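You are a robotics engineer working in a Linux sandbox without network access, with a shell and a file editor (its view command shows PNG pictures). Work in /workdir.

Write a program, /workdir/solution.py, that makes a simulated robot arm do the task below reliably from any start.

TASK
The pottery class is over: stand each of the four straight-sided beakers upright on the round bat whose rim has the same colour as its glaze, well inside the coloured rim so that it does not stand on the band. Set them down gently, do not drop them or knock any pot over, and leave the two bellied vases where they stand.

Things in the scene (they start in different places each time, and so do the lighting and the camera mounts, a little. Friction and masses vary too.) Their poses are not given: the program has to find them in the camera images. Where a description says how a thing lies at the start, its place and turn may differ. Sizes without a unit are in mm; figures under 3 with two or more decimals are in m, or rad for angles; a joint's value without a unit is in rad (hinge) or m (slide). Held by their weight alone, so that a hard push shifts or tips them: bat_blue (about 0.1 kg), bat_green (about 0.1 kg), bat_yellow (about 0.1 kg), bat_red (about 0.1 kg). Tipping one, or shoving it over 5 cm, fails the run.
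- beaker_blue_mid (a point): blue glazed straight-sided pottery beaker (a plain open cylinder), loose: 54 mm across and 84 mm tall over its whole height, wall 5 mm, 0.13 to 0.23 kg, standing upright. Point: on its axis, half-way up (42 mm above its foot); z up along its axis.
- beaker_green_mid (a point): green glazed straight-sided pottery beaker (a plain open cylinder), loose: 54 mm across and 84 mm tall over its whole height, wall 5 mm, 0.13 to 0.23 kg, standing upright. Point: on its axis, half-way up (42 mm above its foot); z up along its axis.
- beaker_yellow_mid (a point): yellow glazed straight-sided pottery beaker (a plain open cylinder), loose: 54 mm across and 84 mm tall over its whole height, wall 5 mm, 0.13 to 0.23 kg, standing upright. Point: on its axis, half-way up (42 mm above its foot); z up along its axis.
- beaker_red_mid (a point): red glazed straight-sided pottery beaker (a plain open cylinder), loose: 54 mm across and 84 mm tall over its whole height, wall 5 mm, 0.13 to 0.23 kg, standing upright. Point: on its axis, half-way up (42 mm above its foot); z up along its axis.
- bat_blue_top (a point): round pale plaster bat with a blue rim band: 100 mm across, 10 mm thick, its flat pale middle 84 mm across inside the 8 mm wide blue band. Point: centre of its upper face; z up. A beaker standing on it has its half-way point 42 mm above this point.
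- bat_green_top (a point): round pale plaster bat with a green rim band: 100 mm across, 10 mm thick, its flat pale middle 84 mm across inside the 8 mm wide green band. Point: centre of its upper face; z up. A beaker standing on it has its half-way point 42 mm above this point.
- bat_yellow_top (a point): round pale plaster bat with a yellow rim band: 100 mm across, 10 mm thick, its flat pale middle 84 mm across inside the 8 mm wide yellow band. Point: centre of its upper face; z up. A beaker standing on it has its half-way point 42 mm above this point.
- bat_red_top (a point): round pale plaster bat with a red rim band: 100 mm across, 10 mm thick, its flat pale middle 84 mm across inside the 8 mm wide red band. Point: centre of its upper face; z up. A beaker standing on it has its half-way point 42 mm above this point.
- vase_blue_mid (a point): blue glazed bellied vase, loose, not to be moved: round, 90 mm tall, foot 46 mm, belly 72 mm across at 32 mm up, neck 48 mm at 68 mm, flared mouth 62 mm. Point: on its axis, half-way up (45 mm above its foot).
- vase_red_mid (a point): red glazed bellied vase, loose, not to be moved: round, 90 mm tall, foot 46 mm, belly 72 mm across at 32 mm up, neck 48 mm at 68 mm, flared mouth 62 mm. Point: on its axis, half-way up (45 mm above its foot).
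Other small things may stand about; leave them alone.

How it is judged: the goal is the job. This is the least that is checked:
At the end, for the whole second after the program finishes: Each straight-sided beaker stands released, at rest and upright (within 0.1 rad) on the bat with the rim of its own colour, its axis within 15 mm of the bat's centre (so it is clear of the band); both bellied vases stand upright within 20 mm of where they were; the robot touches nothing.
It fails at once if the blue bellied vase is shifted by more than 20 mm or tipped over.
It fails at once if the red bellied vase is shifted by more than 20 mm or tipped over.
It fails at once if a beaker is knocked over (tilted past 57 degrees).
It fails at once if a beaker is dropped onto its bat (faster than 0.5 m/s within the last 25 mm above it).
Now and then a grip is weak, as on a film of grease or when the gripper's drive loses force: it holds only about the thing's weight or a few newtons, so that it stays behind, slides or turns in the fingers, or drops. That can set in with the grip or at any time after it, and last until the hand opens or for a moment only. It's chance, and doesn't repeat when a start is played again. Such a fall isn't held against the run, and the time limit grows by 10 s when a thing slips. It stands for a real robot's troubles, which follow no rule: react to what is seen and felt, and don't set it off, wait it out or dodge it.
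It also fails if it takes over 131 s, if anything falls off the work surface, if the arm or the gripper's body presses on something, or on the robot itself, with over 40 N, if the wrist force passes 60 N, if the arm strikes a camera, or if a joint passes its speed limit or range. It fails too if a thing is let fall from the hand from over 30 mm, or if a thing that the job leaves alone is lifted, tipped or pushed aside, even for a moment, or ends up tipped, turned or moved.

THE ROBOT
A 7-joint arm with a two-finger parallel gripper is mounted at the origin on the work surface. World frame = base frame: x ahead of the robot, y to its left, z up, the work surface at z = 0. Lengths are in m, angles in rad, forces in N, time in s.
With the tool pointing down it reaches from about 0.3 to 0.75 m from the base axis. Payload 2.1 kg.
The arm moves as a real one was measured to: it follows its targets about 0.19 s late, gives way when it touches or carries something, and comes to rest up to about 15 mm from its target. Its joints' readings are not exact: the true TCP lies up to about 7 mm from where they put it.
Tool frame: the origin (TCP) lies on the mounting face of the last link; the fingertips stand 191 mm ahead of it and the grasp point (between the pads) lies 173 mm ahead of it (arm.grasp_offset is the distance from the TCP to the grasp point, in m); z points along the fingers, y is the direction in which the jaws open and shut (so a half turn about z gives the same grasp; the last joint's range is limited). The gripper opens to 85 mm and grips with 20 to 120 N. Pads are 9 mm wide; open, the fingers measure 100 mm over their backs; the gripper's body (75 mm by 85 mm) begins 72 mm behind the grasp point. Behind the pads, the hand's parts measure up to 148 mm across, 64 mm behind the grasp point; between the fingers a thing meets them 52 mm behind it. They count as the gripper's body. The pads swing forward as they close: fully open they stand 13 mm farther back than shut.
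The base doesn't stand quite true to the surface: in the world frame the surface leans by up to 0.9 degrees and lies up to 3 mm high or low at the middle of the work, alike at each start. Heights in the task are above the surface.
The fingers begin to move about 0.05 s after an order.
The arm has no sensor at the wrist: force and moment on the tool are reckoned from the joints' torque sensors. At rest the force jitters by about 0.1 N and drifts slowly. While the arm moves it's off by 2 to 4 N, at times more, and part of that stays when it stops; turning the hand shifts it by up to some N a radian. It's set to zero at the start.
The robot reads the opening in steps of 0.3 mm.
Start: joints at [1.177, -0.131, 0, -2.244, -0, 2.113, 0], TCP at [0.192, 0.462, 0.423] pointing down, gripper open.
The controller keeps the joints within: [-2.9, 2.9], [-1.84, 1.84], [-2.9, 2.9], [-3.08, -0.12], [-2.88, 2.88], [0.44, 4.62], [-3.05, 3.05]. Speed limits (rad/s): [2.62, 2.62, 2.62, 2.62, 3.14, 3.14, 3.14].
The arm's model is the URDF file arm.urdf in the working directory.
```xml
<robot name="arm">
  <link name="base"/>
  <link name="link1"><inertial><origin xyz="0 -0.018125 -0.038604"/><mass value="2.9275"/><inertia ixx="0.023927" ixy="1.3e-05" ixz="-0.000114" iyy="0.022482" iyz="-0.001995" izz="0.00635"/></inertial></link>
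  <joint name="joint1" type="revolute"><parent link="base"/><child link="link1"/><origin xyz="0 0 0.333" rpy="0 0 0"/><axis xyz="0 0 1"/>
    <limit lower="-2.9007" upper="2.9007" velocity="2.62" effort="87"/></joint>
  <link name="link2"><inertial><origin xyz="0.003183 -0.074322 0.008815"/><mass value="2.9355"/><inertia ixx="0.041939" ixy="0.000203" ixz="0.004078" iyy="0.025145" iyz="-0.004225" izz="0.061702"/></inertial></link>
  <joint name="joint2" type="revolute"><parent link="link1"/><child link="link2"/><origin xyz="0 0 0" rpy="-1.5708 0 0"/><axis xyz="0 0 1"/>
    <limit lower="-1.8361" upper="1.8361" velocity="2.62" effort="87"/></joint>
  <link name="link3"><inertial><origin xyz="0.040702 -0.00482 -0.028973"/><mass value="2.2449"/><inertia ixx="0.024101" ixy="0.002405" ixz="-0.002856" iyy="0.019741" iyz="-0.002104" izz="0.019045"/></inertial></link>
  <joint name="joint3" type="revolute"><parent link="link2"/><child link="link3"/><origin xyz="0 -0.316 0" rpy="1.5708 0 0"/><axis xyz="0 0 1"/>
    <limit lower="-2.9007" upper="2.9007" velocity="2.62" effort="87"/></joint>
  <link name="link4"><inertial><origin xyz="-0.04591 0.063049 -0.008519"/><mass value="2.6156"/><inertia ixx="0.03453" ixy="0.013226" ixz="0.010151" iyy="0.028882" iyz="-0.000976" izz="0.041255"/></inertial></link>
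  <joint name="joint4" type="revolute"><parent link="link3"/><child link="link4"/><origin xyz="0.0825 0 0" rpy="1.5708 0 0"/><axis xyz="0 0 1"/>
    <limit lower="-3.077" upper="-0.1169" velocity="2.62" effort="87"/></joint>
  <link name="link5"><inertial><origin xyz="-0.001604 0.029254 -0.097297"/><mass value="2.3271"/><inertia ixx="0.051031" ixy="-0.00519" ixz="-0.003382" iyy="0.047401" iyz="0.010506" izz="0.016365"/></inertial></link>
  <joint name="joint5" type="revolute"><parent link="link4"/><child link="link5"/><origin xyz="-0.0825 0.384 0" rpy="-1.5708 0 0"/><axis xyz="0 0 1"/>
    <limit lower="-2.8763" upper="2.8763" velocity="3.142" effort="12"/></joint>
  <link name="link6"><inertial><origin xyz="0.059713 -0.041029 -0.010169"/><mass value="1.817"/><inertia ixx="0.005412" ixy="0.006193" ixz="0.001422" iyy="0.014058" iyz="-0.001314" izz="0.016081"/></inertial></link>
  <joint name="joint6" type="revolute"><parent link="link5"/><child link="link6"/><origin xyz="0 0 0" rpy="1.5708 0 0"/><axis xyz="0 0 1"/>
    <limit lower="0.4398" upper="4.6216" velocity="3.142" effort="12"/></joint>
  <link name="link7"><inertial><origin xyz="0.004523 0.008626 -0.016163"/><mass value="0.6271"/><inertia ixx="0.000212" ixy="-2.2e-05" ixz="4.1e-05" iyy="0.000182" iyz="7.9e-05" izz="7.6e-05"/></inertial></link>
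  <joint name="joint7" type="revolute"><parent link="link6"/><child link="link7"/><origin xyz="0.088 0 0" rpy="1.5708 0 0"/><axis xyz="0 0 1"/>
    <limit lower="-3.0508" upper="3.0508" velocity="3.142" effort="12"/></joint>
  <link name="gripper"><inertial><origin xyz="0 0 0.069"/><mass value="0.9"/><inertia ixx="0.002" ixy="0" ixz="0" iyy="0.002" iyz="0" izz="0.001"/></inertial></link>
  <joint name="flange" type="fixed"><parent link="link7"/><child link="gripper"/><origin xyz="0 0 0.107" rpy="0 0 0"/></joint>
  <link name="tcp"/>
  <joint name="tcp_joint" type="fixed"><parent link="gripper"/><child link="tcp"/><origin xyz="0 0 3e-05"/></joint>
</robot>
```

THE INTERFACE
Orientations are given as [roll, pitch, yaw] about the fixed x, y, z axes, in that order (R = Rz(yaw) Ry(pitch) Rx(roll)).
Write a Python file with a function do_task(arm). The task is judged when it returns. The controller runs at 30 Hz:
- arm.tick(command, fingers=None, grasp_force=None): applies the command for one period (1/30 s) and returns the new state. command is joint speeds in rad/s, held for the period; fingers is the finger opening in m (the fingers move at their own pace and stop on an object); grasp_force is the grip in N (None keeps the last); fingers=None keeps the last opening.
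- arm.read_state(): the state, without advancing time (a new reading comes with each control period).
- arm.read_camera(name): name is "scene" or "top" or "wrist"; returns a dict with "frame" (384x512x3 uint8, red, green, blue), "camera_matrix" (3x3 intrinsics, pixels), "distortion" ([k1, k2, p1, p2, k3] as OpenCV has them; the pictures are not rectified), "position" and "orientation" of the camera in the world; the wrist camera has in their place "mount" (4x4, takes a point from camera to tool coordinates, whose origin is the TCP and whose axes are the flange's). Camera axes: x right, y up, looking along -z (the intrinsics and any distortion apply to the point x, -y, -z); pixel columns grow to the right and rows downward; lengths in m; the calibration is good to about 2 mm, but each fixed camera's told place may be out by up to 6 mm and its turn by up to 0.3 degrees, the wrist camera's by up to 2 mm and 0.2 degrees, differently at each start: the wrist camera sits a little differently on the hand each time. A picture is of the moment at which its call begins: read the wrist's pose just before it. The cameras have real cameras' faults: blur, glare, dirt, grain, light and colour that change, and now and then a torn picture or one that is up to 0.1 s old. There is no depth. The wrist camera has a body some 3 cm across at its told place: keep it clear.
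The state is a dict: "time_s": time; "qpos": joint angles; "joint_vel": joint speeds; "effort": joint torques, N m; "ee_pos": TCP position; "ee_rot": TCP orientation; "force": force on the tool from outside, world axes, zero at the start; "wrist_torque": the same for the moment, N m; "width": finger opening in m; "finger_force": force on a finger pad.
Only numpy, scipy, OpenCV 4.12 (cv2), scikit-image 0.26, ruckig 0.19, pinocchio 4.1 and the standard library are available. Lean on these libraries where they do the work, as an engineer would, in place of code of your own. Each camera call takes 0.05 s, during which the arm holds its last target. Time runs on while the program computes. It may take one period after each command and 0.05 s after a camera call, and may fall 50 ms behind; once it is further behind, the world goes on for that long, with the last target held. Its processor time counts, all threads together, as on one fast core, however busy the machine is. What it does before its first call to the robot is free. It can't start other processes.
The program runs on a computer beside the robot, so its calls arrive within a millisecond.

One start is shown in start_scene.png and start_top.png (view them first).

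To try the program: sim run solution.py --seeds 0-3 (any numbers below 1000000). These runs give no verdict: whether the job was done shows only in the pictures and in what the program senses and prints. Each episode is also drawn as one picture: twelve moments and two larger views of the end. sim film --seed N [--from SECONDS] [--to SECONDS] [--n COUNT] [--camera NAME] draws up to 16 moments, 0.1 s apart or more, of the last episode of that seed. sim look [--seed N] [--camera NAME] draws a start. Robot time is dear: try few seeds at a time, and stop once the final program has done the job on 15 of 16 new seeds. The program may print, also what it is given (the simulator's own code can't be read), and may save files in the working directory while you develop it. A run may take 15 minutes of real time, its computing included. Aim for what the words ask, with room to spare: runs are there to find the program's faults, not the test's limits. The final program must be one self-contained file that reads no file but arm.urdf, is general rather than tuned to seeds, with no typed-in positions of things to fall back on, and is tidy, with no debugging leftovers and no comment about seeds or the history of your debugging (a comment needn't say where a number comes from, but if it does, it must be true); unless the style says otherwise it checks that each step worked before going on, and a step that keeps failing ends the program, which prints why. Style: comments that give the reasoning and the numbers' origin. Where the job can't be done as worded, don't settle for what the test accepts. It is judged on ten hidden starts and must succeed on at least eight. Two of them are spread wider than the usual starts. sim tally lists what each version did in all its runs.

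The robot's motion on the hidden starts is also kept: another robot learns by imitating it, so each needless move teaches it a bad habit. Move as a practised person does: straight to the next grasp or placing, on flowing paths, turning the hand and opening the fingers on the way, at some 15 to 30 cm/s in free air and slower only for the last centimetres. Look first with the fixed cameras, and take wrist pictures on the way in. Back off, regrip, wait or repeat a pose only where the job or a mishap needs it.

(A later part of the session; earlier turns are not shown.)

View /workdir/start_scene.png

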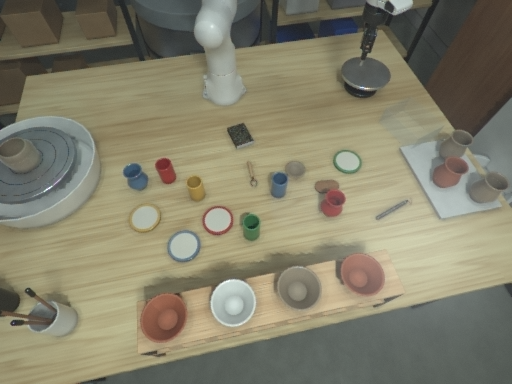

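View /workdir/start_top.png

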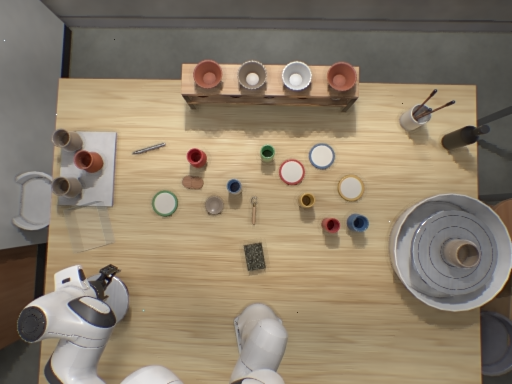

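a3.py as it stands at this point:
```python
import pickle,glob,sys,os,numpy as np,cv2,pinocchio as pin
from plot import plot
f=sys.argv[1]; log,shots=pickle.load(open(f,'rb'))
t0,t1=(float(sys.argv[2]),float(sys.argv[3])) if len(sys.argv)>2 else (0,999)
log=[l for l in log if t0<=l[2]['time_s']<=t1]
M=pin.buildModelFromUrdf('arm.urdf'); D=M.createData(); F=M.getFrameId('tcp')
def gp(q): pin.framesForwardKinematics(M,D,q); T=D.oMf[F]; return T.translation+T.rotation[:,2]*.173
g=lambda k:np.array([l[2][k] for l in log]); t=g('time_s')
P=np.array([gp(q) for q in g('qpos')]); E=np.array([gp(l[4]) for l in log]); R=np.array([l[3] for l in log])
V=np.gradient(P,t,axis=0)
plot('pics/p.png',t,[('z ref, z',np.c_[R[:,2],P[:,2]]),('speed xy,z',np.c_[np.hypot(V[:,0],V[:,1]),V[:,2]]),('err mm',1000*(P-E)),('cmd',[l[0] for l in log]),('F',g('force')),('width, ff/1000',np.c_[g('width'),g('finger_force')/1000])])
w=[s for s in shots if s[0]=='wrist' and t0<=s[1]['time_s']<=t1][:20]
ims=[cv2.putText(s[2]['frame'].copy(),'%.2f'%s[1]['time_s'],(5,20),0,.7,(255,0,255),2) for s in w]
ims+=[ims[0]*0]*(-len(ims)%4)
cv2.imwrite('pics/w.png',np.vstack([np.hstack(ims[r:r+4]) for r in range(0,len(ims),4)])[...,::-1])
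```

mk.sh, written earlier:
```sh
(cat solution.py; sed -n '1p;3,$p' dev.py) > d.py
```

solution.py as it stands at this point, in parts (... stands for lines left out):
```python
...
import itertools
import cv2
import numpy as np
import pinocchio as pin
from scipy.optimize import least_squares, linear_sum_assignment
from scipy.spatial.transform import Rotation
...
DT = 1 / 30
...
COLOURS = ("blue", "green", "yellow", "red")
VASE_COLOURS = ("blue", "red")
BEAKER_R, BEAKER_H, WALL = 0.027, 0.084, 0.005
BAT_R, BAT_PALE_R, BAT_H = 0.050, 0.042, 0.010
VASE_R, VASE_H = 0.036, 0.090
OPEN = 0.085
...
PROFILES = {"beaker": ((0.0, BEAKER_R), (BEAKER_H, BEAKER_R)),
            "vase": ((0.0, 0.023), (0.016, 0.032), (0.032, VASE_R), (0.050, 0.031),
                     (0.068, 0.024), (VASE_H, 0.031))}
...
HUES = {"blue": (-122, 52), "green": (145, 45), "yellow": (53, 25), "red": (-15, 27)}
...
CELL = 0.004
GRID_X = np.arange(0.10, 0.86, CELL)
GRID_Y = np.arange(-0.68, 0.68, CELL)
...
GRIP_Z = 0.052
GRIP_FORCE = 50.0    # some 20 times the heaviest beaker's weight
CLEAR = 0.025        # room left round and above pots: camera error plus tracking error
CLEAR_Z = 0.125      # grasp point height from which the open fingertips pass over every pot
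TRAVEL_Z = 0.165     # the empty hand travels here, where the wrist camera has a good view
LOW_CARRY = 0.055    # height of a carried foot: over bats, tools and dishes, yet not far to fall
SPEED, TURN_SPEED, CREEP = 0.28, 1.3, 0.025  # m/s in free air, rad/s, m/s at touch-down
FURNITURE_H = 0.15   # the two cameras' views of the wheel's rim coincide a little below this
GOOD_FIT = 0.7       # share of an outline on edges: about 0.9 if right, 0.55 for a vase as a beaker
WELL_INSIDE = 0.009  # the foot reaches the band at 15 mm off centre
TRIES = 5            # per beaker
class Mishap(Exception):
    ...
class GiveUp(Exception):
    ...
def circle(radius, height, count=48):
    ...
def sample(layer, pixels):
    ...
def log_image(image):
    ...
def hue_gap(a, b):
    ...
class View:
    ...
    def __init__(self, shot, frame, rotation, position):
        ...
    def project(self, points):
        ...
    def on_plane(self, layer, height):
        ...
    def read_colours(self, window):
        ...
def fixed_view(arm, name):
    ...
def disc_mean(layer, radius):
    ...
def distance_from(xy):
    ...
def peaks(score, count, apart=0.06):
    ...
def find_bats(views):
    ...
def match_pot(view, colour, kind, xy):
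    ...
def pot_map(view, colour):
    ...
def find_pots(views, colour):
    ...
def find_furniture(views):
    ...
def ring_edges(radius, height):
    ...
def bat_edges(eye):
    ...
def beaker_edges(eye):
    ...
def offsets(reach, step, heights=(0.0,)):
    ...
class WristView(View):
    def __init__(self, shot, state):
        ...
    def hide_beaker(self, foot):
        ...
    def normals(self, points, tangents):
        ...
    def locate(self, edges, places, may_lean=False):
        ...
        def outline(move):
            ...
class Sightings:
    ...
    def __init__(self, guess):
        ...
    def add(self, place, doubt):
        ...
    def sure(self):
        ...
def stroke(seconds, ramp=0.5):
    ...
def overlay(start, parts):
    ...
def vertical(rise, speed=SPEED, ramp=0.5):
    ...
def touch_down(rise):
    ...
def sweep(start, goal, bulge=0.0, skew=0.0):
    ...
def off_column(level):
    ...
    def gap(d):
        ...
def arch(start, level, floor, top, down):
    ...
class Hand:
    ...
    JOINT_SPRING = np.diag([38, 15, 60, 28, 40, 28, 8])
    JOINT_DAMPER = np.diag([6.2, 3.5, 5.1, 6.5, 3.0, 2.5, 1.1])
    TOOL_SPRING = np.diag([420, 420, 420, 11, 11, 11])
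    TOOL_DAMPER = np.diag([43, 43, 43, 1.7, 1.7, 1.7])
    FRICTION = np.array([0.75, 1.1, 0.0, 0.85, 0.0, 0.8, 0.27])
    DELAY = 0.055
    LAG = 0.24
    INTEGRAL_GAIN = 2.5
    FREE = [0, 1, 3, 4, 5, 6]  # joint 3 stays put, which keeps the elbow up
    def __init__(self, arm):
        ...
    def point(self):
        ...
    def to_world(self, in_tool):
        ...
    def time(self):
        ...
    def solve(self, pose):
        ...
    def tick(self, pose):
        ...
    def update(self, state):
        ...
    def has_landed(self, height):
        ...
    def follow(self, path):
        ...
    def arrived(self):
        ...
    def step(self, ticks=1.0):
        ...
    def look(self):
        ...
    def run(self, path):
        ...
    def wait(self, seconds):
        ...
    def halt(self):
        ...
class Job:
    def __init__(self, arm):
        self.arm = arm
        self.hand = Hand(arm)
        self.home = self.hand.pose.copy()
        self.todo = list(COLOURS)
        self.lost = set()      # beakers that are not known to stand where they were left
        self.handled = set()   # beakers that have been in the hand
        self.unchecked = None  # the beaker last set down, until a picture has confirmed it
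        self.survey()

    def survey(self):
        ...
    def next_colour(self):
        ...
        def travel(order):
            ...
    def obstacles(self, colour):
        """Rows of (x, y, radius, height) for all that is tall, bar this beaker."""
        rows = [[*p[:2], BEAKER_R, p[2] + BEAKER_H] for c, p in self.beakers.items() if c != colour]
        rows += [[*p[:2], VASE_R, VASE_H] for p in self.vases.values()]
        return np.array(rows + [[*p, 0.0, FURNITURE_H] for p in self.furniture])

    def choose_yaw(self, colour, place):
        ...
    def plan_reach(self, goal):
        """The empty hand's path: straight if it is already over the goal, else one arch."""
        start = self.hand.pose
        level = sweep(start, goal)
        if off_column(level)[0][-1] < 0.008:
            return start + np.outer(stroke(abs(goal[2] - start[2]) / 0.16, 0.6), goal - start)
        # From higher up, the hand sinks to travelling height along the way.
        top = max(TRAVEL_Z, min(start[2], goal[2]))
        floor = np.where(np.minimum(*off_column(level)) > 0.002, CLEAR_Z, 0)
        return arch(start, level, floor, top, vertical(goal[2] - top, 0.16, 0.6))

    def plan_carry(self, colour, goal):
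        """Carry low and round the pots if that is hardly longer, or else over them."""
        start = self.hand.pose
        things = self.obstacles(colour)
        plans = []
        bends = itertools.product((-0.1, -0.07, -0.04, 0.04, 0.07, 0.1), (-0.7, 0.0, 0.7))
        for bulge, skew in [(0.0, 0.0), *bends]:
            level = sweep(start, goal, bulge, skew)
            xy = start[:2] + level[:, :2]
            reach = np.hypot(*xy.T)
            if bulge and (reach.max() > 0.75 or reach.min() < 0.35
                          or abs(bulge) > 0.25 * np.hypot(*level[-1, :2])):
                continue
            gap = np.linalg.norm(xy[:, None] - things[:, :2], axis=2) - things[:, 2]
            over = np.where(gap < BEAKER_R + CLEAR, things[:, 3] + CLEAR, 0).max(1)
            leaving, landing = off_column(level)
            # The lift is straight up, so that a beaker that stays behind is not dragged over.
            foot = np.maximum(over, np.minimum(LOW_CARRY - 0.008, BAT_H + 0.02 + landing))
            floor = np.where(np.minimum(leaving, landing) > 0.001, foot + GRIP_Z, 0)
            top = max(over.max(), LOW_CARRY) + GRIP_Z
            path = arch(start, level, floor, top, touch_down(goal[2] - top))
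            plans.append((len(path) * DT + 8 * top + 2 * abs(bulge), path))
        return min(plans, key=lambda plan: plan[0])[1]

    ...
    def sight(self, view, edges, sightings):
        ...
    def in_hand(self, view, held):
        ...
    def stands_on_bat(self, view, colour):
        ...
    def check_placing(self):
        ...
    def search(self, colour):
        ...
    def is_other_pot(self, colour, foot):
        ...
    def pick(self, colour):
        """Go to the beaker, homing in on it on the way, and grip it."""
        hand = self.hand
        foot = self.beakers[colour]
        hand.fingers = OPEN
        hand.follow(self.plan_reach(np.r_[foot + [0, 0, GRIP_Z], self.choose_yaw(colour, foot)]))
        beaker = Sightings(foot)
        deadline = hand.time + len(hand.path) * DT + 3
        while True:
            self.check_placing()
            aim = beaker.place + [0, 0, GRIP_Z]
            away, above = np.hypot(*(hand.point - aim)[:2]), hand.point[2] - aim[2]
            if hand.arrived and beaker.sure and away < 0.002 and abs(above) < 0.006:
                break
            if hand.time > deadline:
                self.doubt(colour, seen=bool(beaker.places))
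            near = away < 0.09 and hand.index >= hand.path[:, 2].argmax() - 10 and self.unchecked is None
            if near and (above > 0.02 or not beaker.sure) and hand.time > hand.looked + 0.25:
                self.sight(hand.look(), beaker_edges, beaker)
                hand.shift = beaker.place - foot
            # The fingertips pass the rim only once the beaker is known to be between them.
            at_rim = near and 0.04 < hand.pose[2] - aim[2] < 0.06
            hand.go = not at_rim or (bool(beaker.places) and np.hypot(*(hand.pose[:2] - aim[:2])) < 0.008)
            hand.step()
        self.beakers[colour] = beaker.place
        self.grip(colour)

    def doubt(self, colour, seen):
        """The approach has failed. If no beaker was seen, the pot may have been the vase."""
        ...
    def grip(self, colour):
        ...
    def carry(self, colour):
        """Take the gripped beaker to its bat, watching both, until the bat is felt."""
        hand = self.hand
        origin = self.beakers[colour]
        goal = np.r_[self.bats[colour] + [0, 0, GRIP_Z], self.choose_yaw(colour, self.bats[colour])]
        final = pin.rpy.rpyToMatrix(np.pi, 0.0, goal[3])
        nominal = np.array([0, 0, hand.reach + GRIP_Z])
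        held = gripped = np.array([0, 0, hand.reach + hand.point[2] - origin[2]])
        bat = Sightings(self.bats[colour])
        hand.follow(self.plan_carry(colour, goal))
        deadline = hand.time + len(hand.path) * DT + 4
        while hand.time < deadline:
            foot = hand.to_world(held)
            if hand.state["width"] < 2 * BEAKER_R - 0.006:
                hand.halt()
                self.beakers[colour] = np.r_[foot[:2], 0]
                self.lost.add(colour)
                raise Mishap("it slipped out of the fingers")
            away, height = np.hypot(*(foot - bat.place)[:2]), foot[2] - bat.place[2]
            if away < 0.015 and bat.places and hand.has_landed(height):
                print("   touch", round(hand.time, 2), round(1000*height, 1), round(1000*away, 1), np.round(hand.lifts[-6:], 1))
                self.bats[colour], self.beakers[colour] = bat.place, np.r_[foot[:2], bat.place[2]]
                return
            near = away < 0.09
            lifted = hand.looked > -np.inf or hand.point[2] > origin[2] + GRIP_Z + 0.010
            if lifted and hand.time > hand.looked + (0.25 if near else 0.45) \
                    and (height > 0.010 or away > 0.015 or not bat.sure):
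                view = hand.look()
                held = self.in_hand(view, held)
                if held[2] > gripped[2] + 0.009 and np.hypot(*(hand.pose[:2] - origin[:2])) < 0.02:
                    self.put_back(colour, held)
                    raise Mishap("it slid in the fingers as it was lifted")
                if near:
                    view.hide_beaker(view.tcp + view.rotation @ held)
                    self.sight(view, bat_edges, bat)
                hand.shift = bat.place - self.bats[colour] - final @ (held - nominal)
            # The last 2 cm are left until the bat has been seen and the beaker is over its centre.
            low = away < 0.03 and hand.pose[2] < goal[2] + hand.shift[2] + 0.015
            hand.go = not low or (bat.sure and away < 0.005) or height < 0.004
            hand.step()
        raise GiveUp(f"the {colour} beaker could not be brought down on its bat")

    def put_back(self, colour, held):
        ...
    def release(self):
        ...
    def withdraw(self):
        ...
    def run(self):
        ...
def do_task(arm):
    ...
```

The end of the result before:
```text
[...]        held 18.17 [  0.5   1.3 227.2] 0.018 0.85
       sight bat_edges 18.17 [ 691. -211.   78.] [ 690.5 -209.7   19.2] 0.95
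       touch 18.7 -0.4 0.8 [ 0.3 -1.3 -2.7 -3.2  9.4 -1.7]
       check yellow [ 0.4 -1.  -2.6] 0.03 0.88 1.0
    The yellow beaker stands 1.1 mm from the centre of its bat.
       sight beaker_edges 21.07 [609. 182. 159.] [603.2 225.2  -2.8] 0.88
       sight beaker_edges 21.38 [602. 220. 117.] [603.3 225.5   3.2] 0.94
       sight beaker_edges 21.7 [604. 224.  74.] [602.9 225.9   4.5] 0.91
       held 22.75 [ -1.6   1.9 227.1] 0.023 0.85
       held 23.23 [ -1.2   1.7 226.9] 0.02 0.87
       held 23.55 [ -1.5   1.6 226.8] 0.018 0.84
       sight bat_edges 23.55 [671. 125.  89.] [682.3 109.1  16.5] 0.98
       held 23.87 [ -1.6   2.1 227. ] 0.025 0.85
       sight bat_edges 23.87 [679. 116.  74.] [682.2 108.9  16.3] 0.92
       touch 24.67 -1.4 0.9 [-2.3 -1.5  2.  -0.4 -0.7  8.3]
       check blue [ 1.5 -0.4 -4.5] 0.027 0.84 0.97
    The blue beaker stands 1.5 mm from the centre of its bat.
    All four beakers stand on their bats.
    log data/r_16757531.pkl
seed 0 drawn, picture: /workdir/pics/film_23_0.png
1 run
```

```bash
cd /workdir; python3 a3.py data/r_16757531.pkl
```

View /workdir/pics/p.png

View /workdir/pics/film_23_0.png

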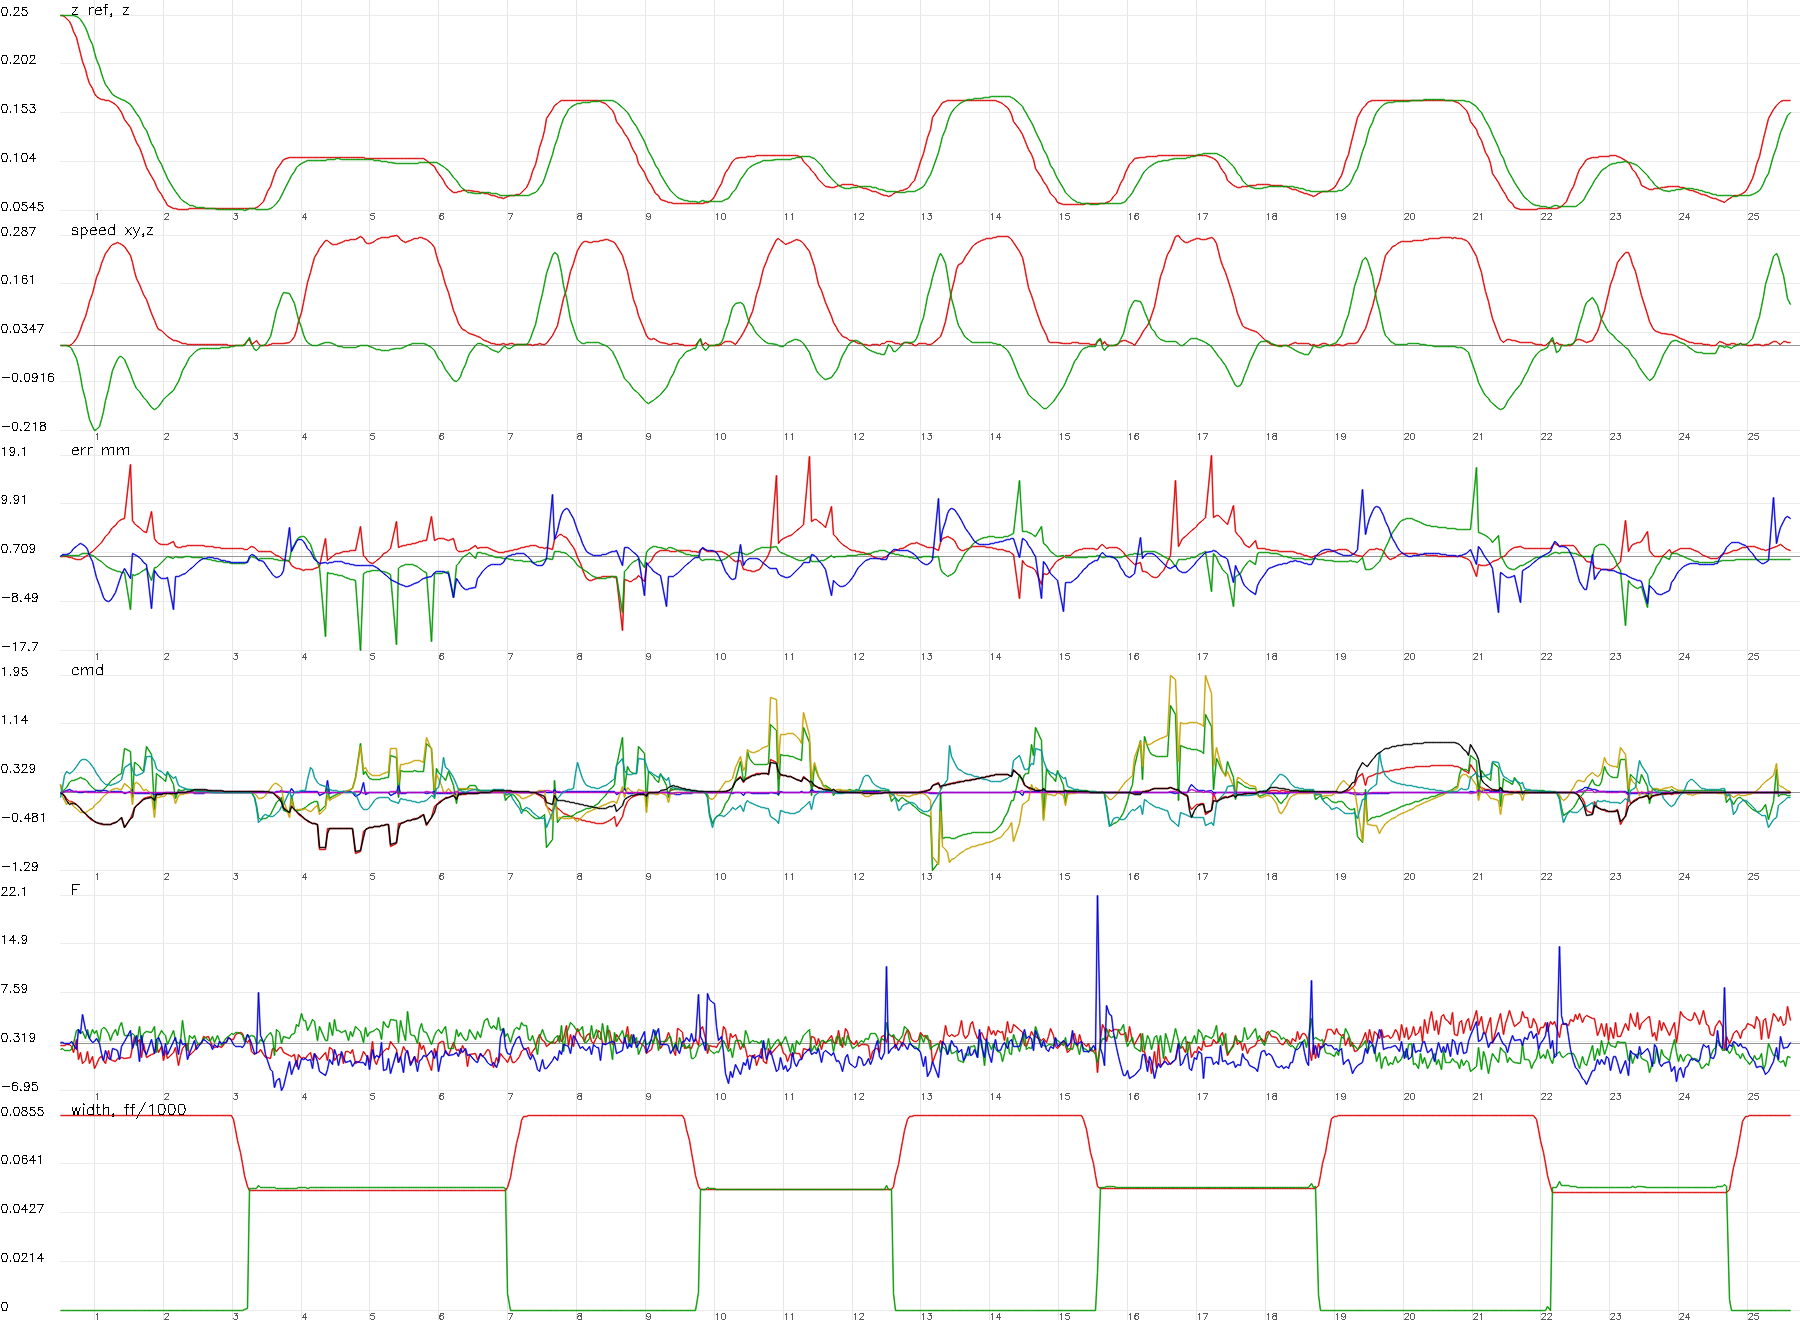

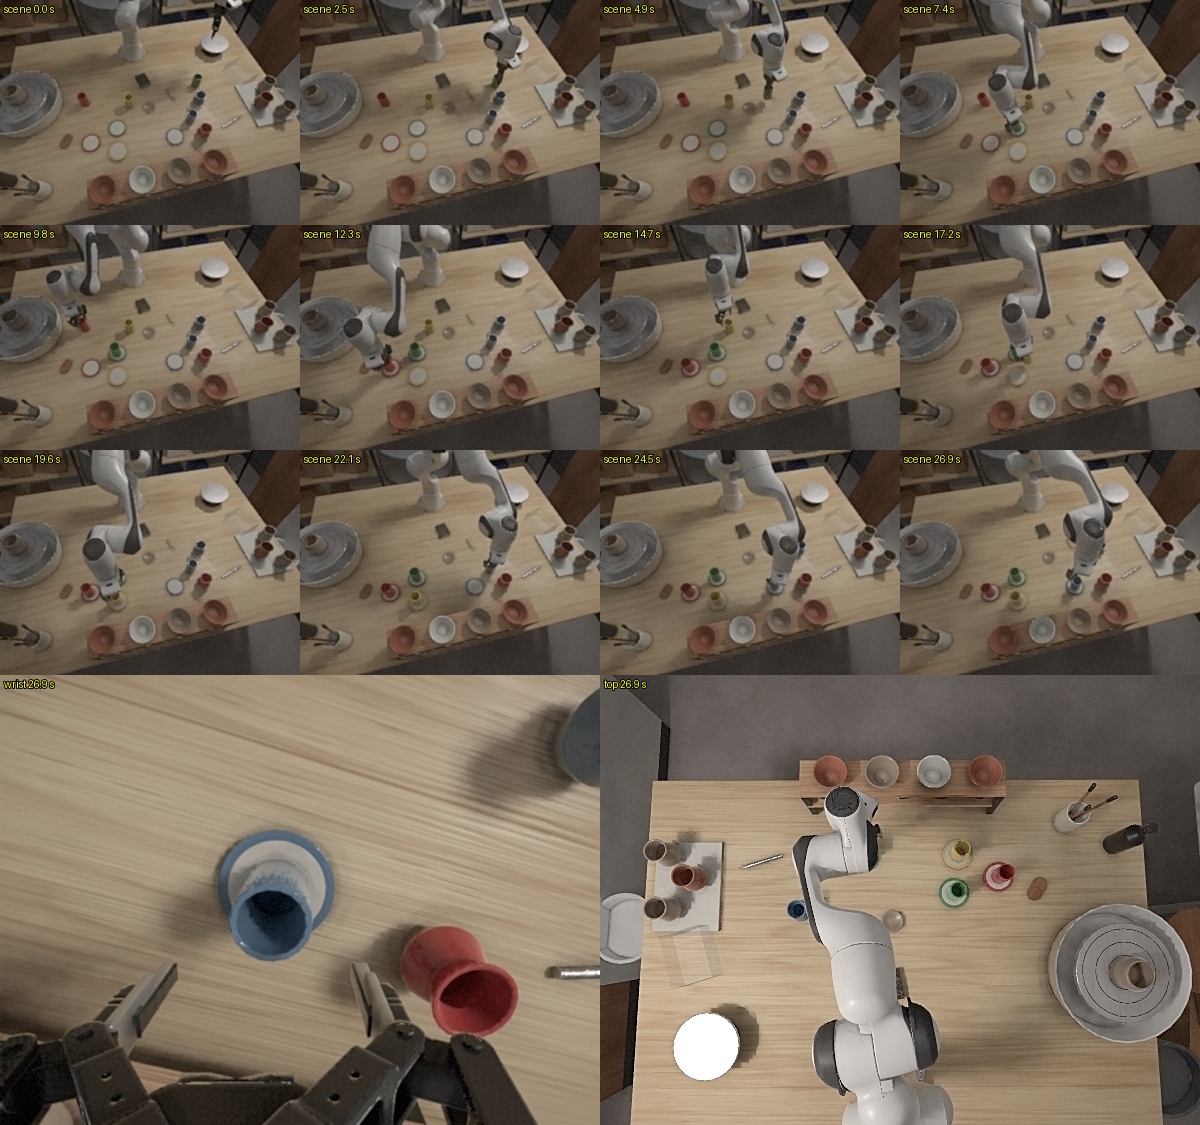

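```bash
cd /workdir; python3 - <<'E'
s=open('solution.py').read()
s=s.replace('''        self.survey()

''','''        self.surface = 0.0     # the table's height in the arm's frame, where last measured
        self.survey()

''',1)
s=s.replace('''        rows = [[*p[:2], BEAKER_R, p[2] + BEAKER_H] for c, p in self.beakers.items() if c != colour]
''','''        rows = [[*p[:2], BEAKER_R, BEAKER_H + BAT_H * (c in self.handled)]
                for c, p in self.beakers.items() if c != colour]
''').replace("Rows of (x, y, radius, height) for","Rows of (x, y, radius, height above the table) for")
s=s.replace("> 0.002, CLEAR_Z, 0)","> 0.002, self.surface + CLEAR_Z, 0)")
s=s.replace("foot + GRIP_Z, 0)\n            top = max(over.max(), LOW_CARRY) + GRIP_Z","self.surface + foot + GRIP_Z, 0)\n            top = self.surface + max(over.max(), LOW_CARRY) + GRIP_Z")
s=s.replace('''        foot = self.beakers[colour]
        hand.fingers = OPEN
''','''        foot = self.beakers[colour]
        if colour not in self.handled:
            foot[2] = self.surface
''')
s=s.replace('''        self.beakers[colour] = beaker.place
        self.grip''','''        self.beakers[colour] = beaker.place
        if colour not in self.handled:
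            self.surface = beaker.place[2]
            self.bats[colour][2] = self.surface + BAT_H
        self.grip''')
s=s.replace("away < 0.002 and abs(above) < 0.006","away < 0.003 and abs(above) < 0.006")
s=s.replace("            near = away < 0.09\n            lifted","            near = away < 0.14\n            lifted")
open('solution.py','w').write(s)
E
sh mk.sh; sim run d.py --seeds 1-6 > o1.txt; grep -vE "sight|held|check" o1.txt; grep -E "sight|held|check" o1.txt | awk '{k=$1 ($1=="sight"?$2:""); a[k]=a[k]" "$NF} END{for(k in a) print k,a[k]}'
```

```text
seed 1: ran (28.02 s, 0.18 s of it while the program computed)
  peaks (forces smoothed over 0.04 s; joint_speed as a share of its limit): {'wrist_N': 11.6, 'joint_speed': 0.34}
  printed:
       touch 7.78 -1.2 0.5 [-1.2 -0.2  0.5  1.2  9.9  4. ]
    The blue beaker stands 0.5 mm from the centre of its bat.
       touch 13.47 -1.8 1.2 [-0.1 -0.6  0.   0.6 14.9  1.1]
    The yellow beaker stands 3.3 mm from the centre of its bat.
       touch 19.93 -1.3 1.9 [1.4 0.7 2.4 1.2 2.5 3.1]
    The red beaker stands 1.9 mm from the centre of its bat.
       touch 25.73 -1.2 1.7 [-0.6  0.1 -1.  -0.   1.3  8.2]
    The green beaker stands 2.3 mm from the centre of its bat.
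    All four beakers stand on their bats.
    log data/r_16833171.pkl
seed 2: ran (27.87 s, 0.18 s of it while the program computed)
  peaks (forces smoothed over 0.04 s; joint_speed as a share of its limit): {'wrist_N': 8.46, 'joint_speed': 0.41}
  printed:
       touch 8.12 -1.6 1.5 [0.4 0.5 0.  0.2 3.2 3.3]
    The red beaker stands 2.5 mm from the centre of its bat.
       touch 13.17 0.4 1.8 [-1.1 -3.1 -1.1  0.9 -0.1  9.2]
    The yellow beaker stands 2.2 mm from the centre of its bat.
       touch 19.12 -0.8 0.2 [-1.3 -0.7 -2.  -1.8  7.5 -1.6]
    The blue beaker stands 1.0 mm from the centre of its bat.
       touch 25.58 1.5 0.3 [ 0.1 -0.6  1.4  1.8 18.8 -0.3]
    The green beaker stands 1.6 mm from the centre of its bat.
    All four beakers stand on their bats.
    log data/r_16837375.pkl
seed 3: ran (26.0 s, 0.18 s of it while the program computed)
  peaks (forces smoothed over 0.04 s; joint_speed as a share of its limit): {'wrist_N': 11.39, 'joint_speed': 0.36}
  printed:
       touch 6.47 2.1 0.5 [-1.7  2.7 -2.9 -2.   2.   0.8]
    The green beaker stands 4.3 mm from the centre of its bat.
       touch 12.03 -0.4 1.4 [-3.9 -4.4 -1.5 -2.3  2.1  0.7]
    The red beaker stands 3.0 mm from the centre of its bat.
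       touch 18.25 0.9 1.1 [-3.  -1.1 -1.3 -2.5  1.6  3.5]
    The yellow beaker stands 1.7 mm from the centre of its bat.
       touch 23.75 -0.3 0.2 [-2.7 -3.1 -1.9 -1.9  6.8 -1.6]
    The blue beaker stands 0.7 mm from the centre of its bat.
    All four beakers stand on their bats.
    log data/r_16828102.pkl
seed 4: ran (37.28 s, 0.17 s of it while the program computed)
  peaks (forces smoothed over 0.04 s; joint_speed as a share of its limit): {'wrist_N': 11.26, 'joint_speed': 0.4}
  printed:
       touch 7.39 -1.4 0.5 [ 0.2  0.4  0.  -0.2  8.5  1.8]
    The green beaker stands 2.1 mm from the centre of its bat.
       touch 12.66 1.9 1.5 [-1.4 -1.6 -1.1  1.5  0.9  6.7]
    The yellow beaker stands 2.9 mm from the centre of its bat.
    The blue beaker, at 17.9 s: it slid in the fingers as it was lifted.
    The blue beaker, at 21.6 s: the hand could not home in on it.
       search [ 451.3 -186.3    2.8] 0.97
       touch 29.01 -1.4 1.1 [ 0.3  0.3 -0.3  2.1 13.2  0.3]
    The blue beaker stands 0.8 mm from the centre of its bat.
       touch 34.99 -2.3 1.1 [-2.8 -1.8  2.6  0.4  0.8  2.3]
    The red beaker stands 1.1 mm from the centre of its bat.
    All four beakers stand on their bats.
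    log data/r_16859434.pkl
seed 5: ran (28.7 s, 0.2 s of it while the program computed)
  peaks (forces smoothed over 0.04 s; joint_speed as a share of its limit): {'wrist_N': 10.18, 'joint_speed': 0.39}
  printed:
       touch 7.72 -0.5 1.4 [-0.8 -1.2 -1.   0.7  2.5  1.6]
    The yellow beaker stands 2.1 mm from the centre of its bat.
       touch 13.5 -1.5 1.5 [-1.3 -1.8  0.1 -1.3  5.8  1.7]
    The green beaker stands 1.6 mm from the centre of its bat.
       touch 19.7 -2.0 1.7 [0.4 1.8 5.7 0.7 4.3 2.8]
    The red beaker stands 2.9 mm from the centre of its bat.
       touch 26.38 -1.4 0.9 [-1.8 -0.6 -1.6  0.   7.4  0.8]
    The blue beaker stands 1.3 mm from the centre of its bat.
    All four beakers stand on their bats.
    log data/r_16866673.pkl
seed 6: ran (29.27 s, 0.18 s of it while the program computed)
  peaks (forces smoothed over 0.04 s; joint_speed as a share of its limit): {'wrist_N': 9.96, 'joint_speed': 0.34}
  printed:
       touch 7.77 0.0 1.2 [-0.2  0.8  0.1  1.   8.8  1.1]
    The red beaker stands 2.4 mm from the centre of its bat.
       touch 15.22 -0.9 1.2 [-0.8 -0.7  0.3  0.4 11.9  4.9]
    The yellow beaker stands 1.2 mm from the centre of its bat.
       touch 21.38 -1.0 2.0 [-0.6  1.4  1.8  0.2  5.5  4.3]
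    The green beaker stands 2.9 mm from the centre of its bat.
       touch 27.02 -0.9 0.1 [ 1.   1.1  0.4 -0.9 10.9  1. ]
    The blue beaker stands 0.4 mm from the centre of its bat.
    All four beakers stand on their bats.
    log data/r_16873186.pkl
seed 1 drawn, picture: /workdir/pics/film_29_1.png
seed 2 drawn, picture: /workdir/pics/film_29_2.png
seed 3 drawn, picture: /workdir/pics/film_29_3.png
seed 4 drawn, picture: /workdir/pics/film_29_4.png
seed 5 drawn, picture: /workdir/pics/film_29_5.png
seed 6 drawn, picture: /workdir/pics/film_29_6.png
6 run
check  0.89 0.98 0.94 1.0 0.98 0.97 0.98 0.97 0.98 0.97 0.94 1.0 0.84 0.94 0.0 0.98 0.97 1.0 0.94 0.97 1.0 0.94 1.0 0.97 0.95
sightbeaker_edges  0.98 0.75 0.97 0.89 0.88 0.84 0.91 0.9 0.86 0.87 0.93 0.91 0.92 0.9 0.89 0.81 0.85 0.82 0.63 0.86 0.88 0.94 0.94 0.7 0.84 0.88 0.88 0.91 0.87 0.88 0.86 0.85 0.92 0.89 0.84 0.91 0.91 0.88 0.95 0.92 0.8 0.96 0.92 0.86 0.97 0.93 0.36 0.43 0.29 0.37 0.31 0.35 0.34 0.33 0.35 0.29 0.37 0.33 0.98 0.98 0.95 0.97 0.93 0.88 0.97 0.88 0.82 0.95 0.98 0.92 0.92 0.91 0.91 0.93 0.89 0.83 0.92 0.94 0.89 0.79 0.91 0.89 0.92 0.93 0.92 0.89 0.94 0.93 0.95 0.91
held  0.86 0.82 0.79 0.75 0.73 0.84 0.84 0.84 0.8 0.8 0.81 0.79 0.78 0.81 0.82 0.83 0.81 0.87 0.81 0.85 0.81 0.84 0.89 0.93 0.86 0.89 0.9 0.81 0.82 0.78 0.84 0.83 0.85 0.84 0.9 0.91 0.9 0.92 0.9 0.88 0.88 0.89 0.94 0.8 0.82 0.85 0.87 0.81 0.9 0.94 0.82 0.81 0.86 0.85 0.78 0.79 0.83 0.82 0.86 0.83 0.83 0.84 0.87 0.88 0.89 0.83 0.86 0.84 0.84 0.81 0.85 0.76 0.8 0.83 0.79 0.75 0.81 0.84 0.89 0.84 0.85 0.87 0.78 0.76 0.78 0.72 0.76 0.75 0.81 0.86 0.84 0.88 0.8 0.78 0.78 0.81 0.82 0.85 0.82 0.85 0.9 0.88 0.81 0.86 0.87 0.87 0.88 0.89 0.81 0.85 0.87 0.84 0.89 0.9 0.85 0.86 0.81 0.85 0.84 0.85 0.8 0.81 0.81 0.85 0.8 0.77 0.8 0.91 0.91 0.81 0.84 0.85 0.92 0.8 0.8 0.82 0.91 0.89 0.83 0.81 0.82 0.76 0.86 0.89
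sightbat_edges  0.93 0.97 0.94 1.0 0.99 0.82 0.91 0.92 0.97 0.92 0.98 0.97 0.99 0.99 0.91 0.92 0.82 0.94 0.94 0.99 0.99 1.0 0.98 0.85 0.89 0.97 0.83 0.96 0.94 0.9 0.74 0.92 1.0 0.98 0.47 0.73 0.88 0.85 0.98 0.97 0.95 0.98 0.94 0.93 0.91 0.91 0.95 0.75 0.95 0.69 0.96 0.92 0.96 1.0 0.36 0.86 0.94 0.98 0.97 0.63 0.94 0.98 0.97 0.88 0.96 1.0 0.98 1.0 0.93 0.97 0.88 0.99 0.98 0.95
```

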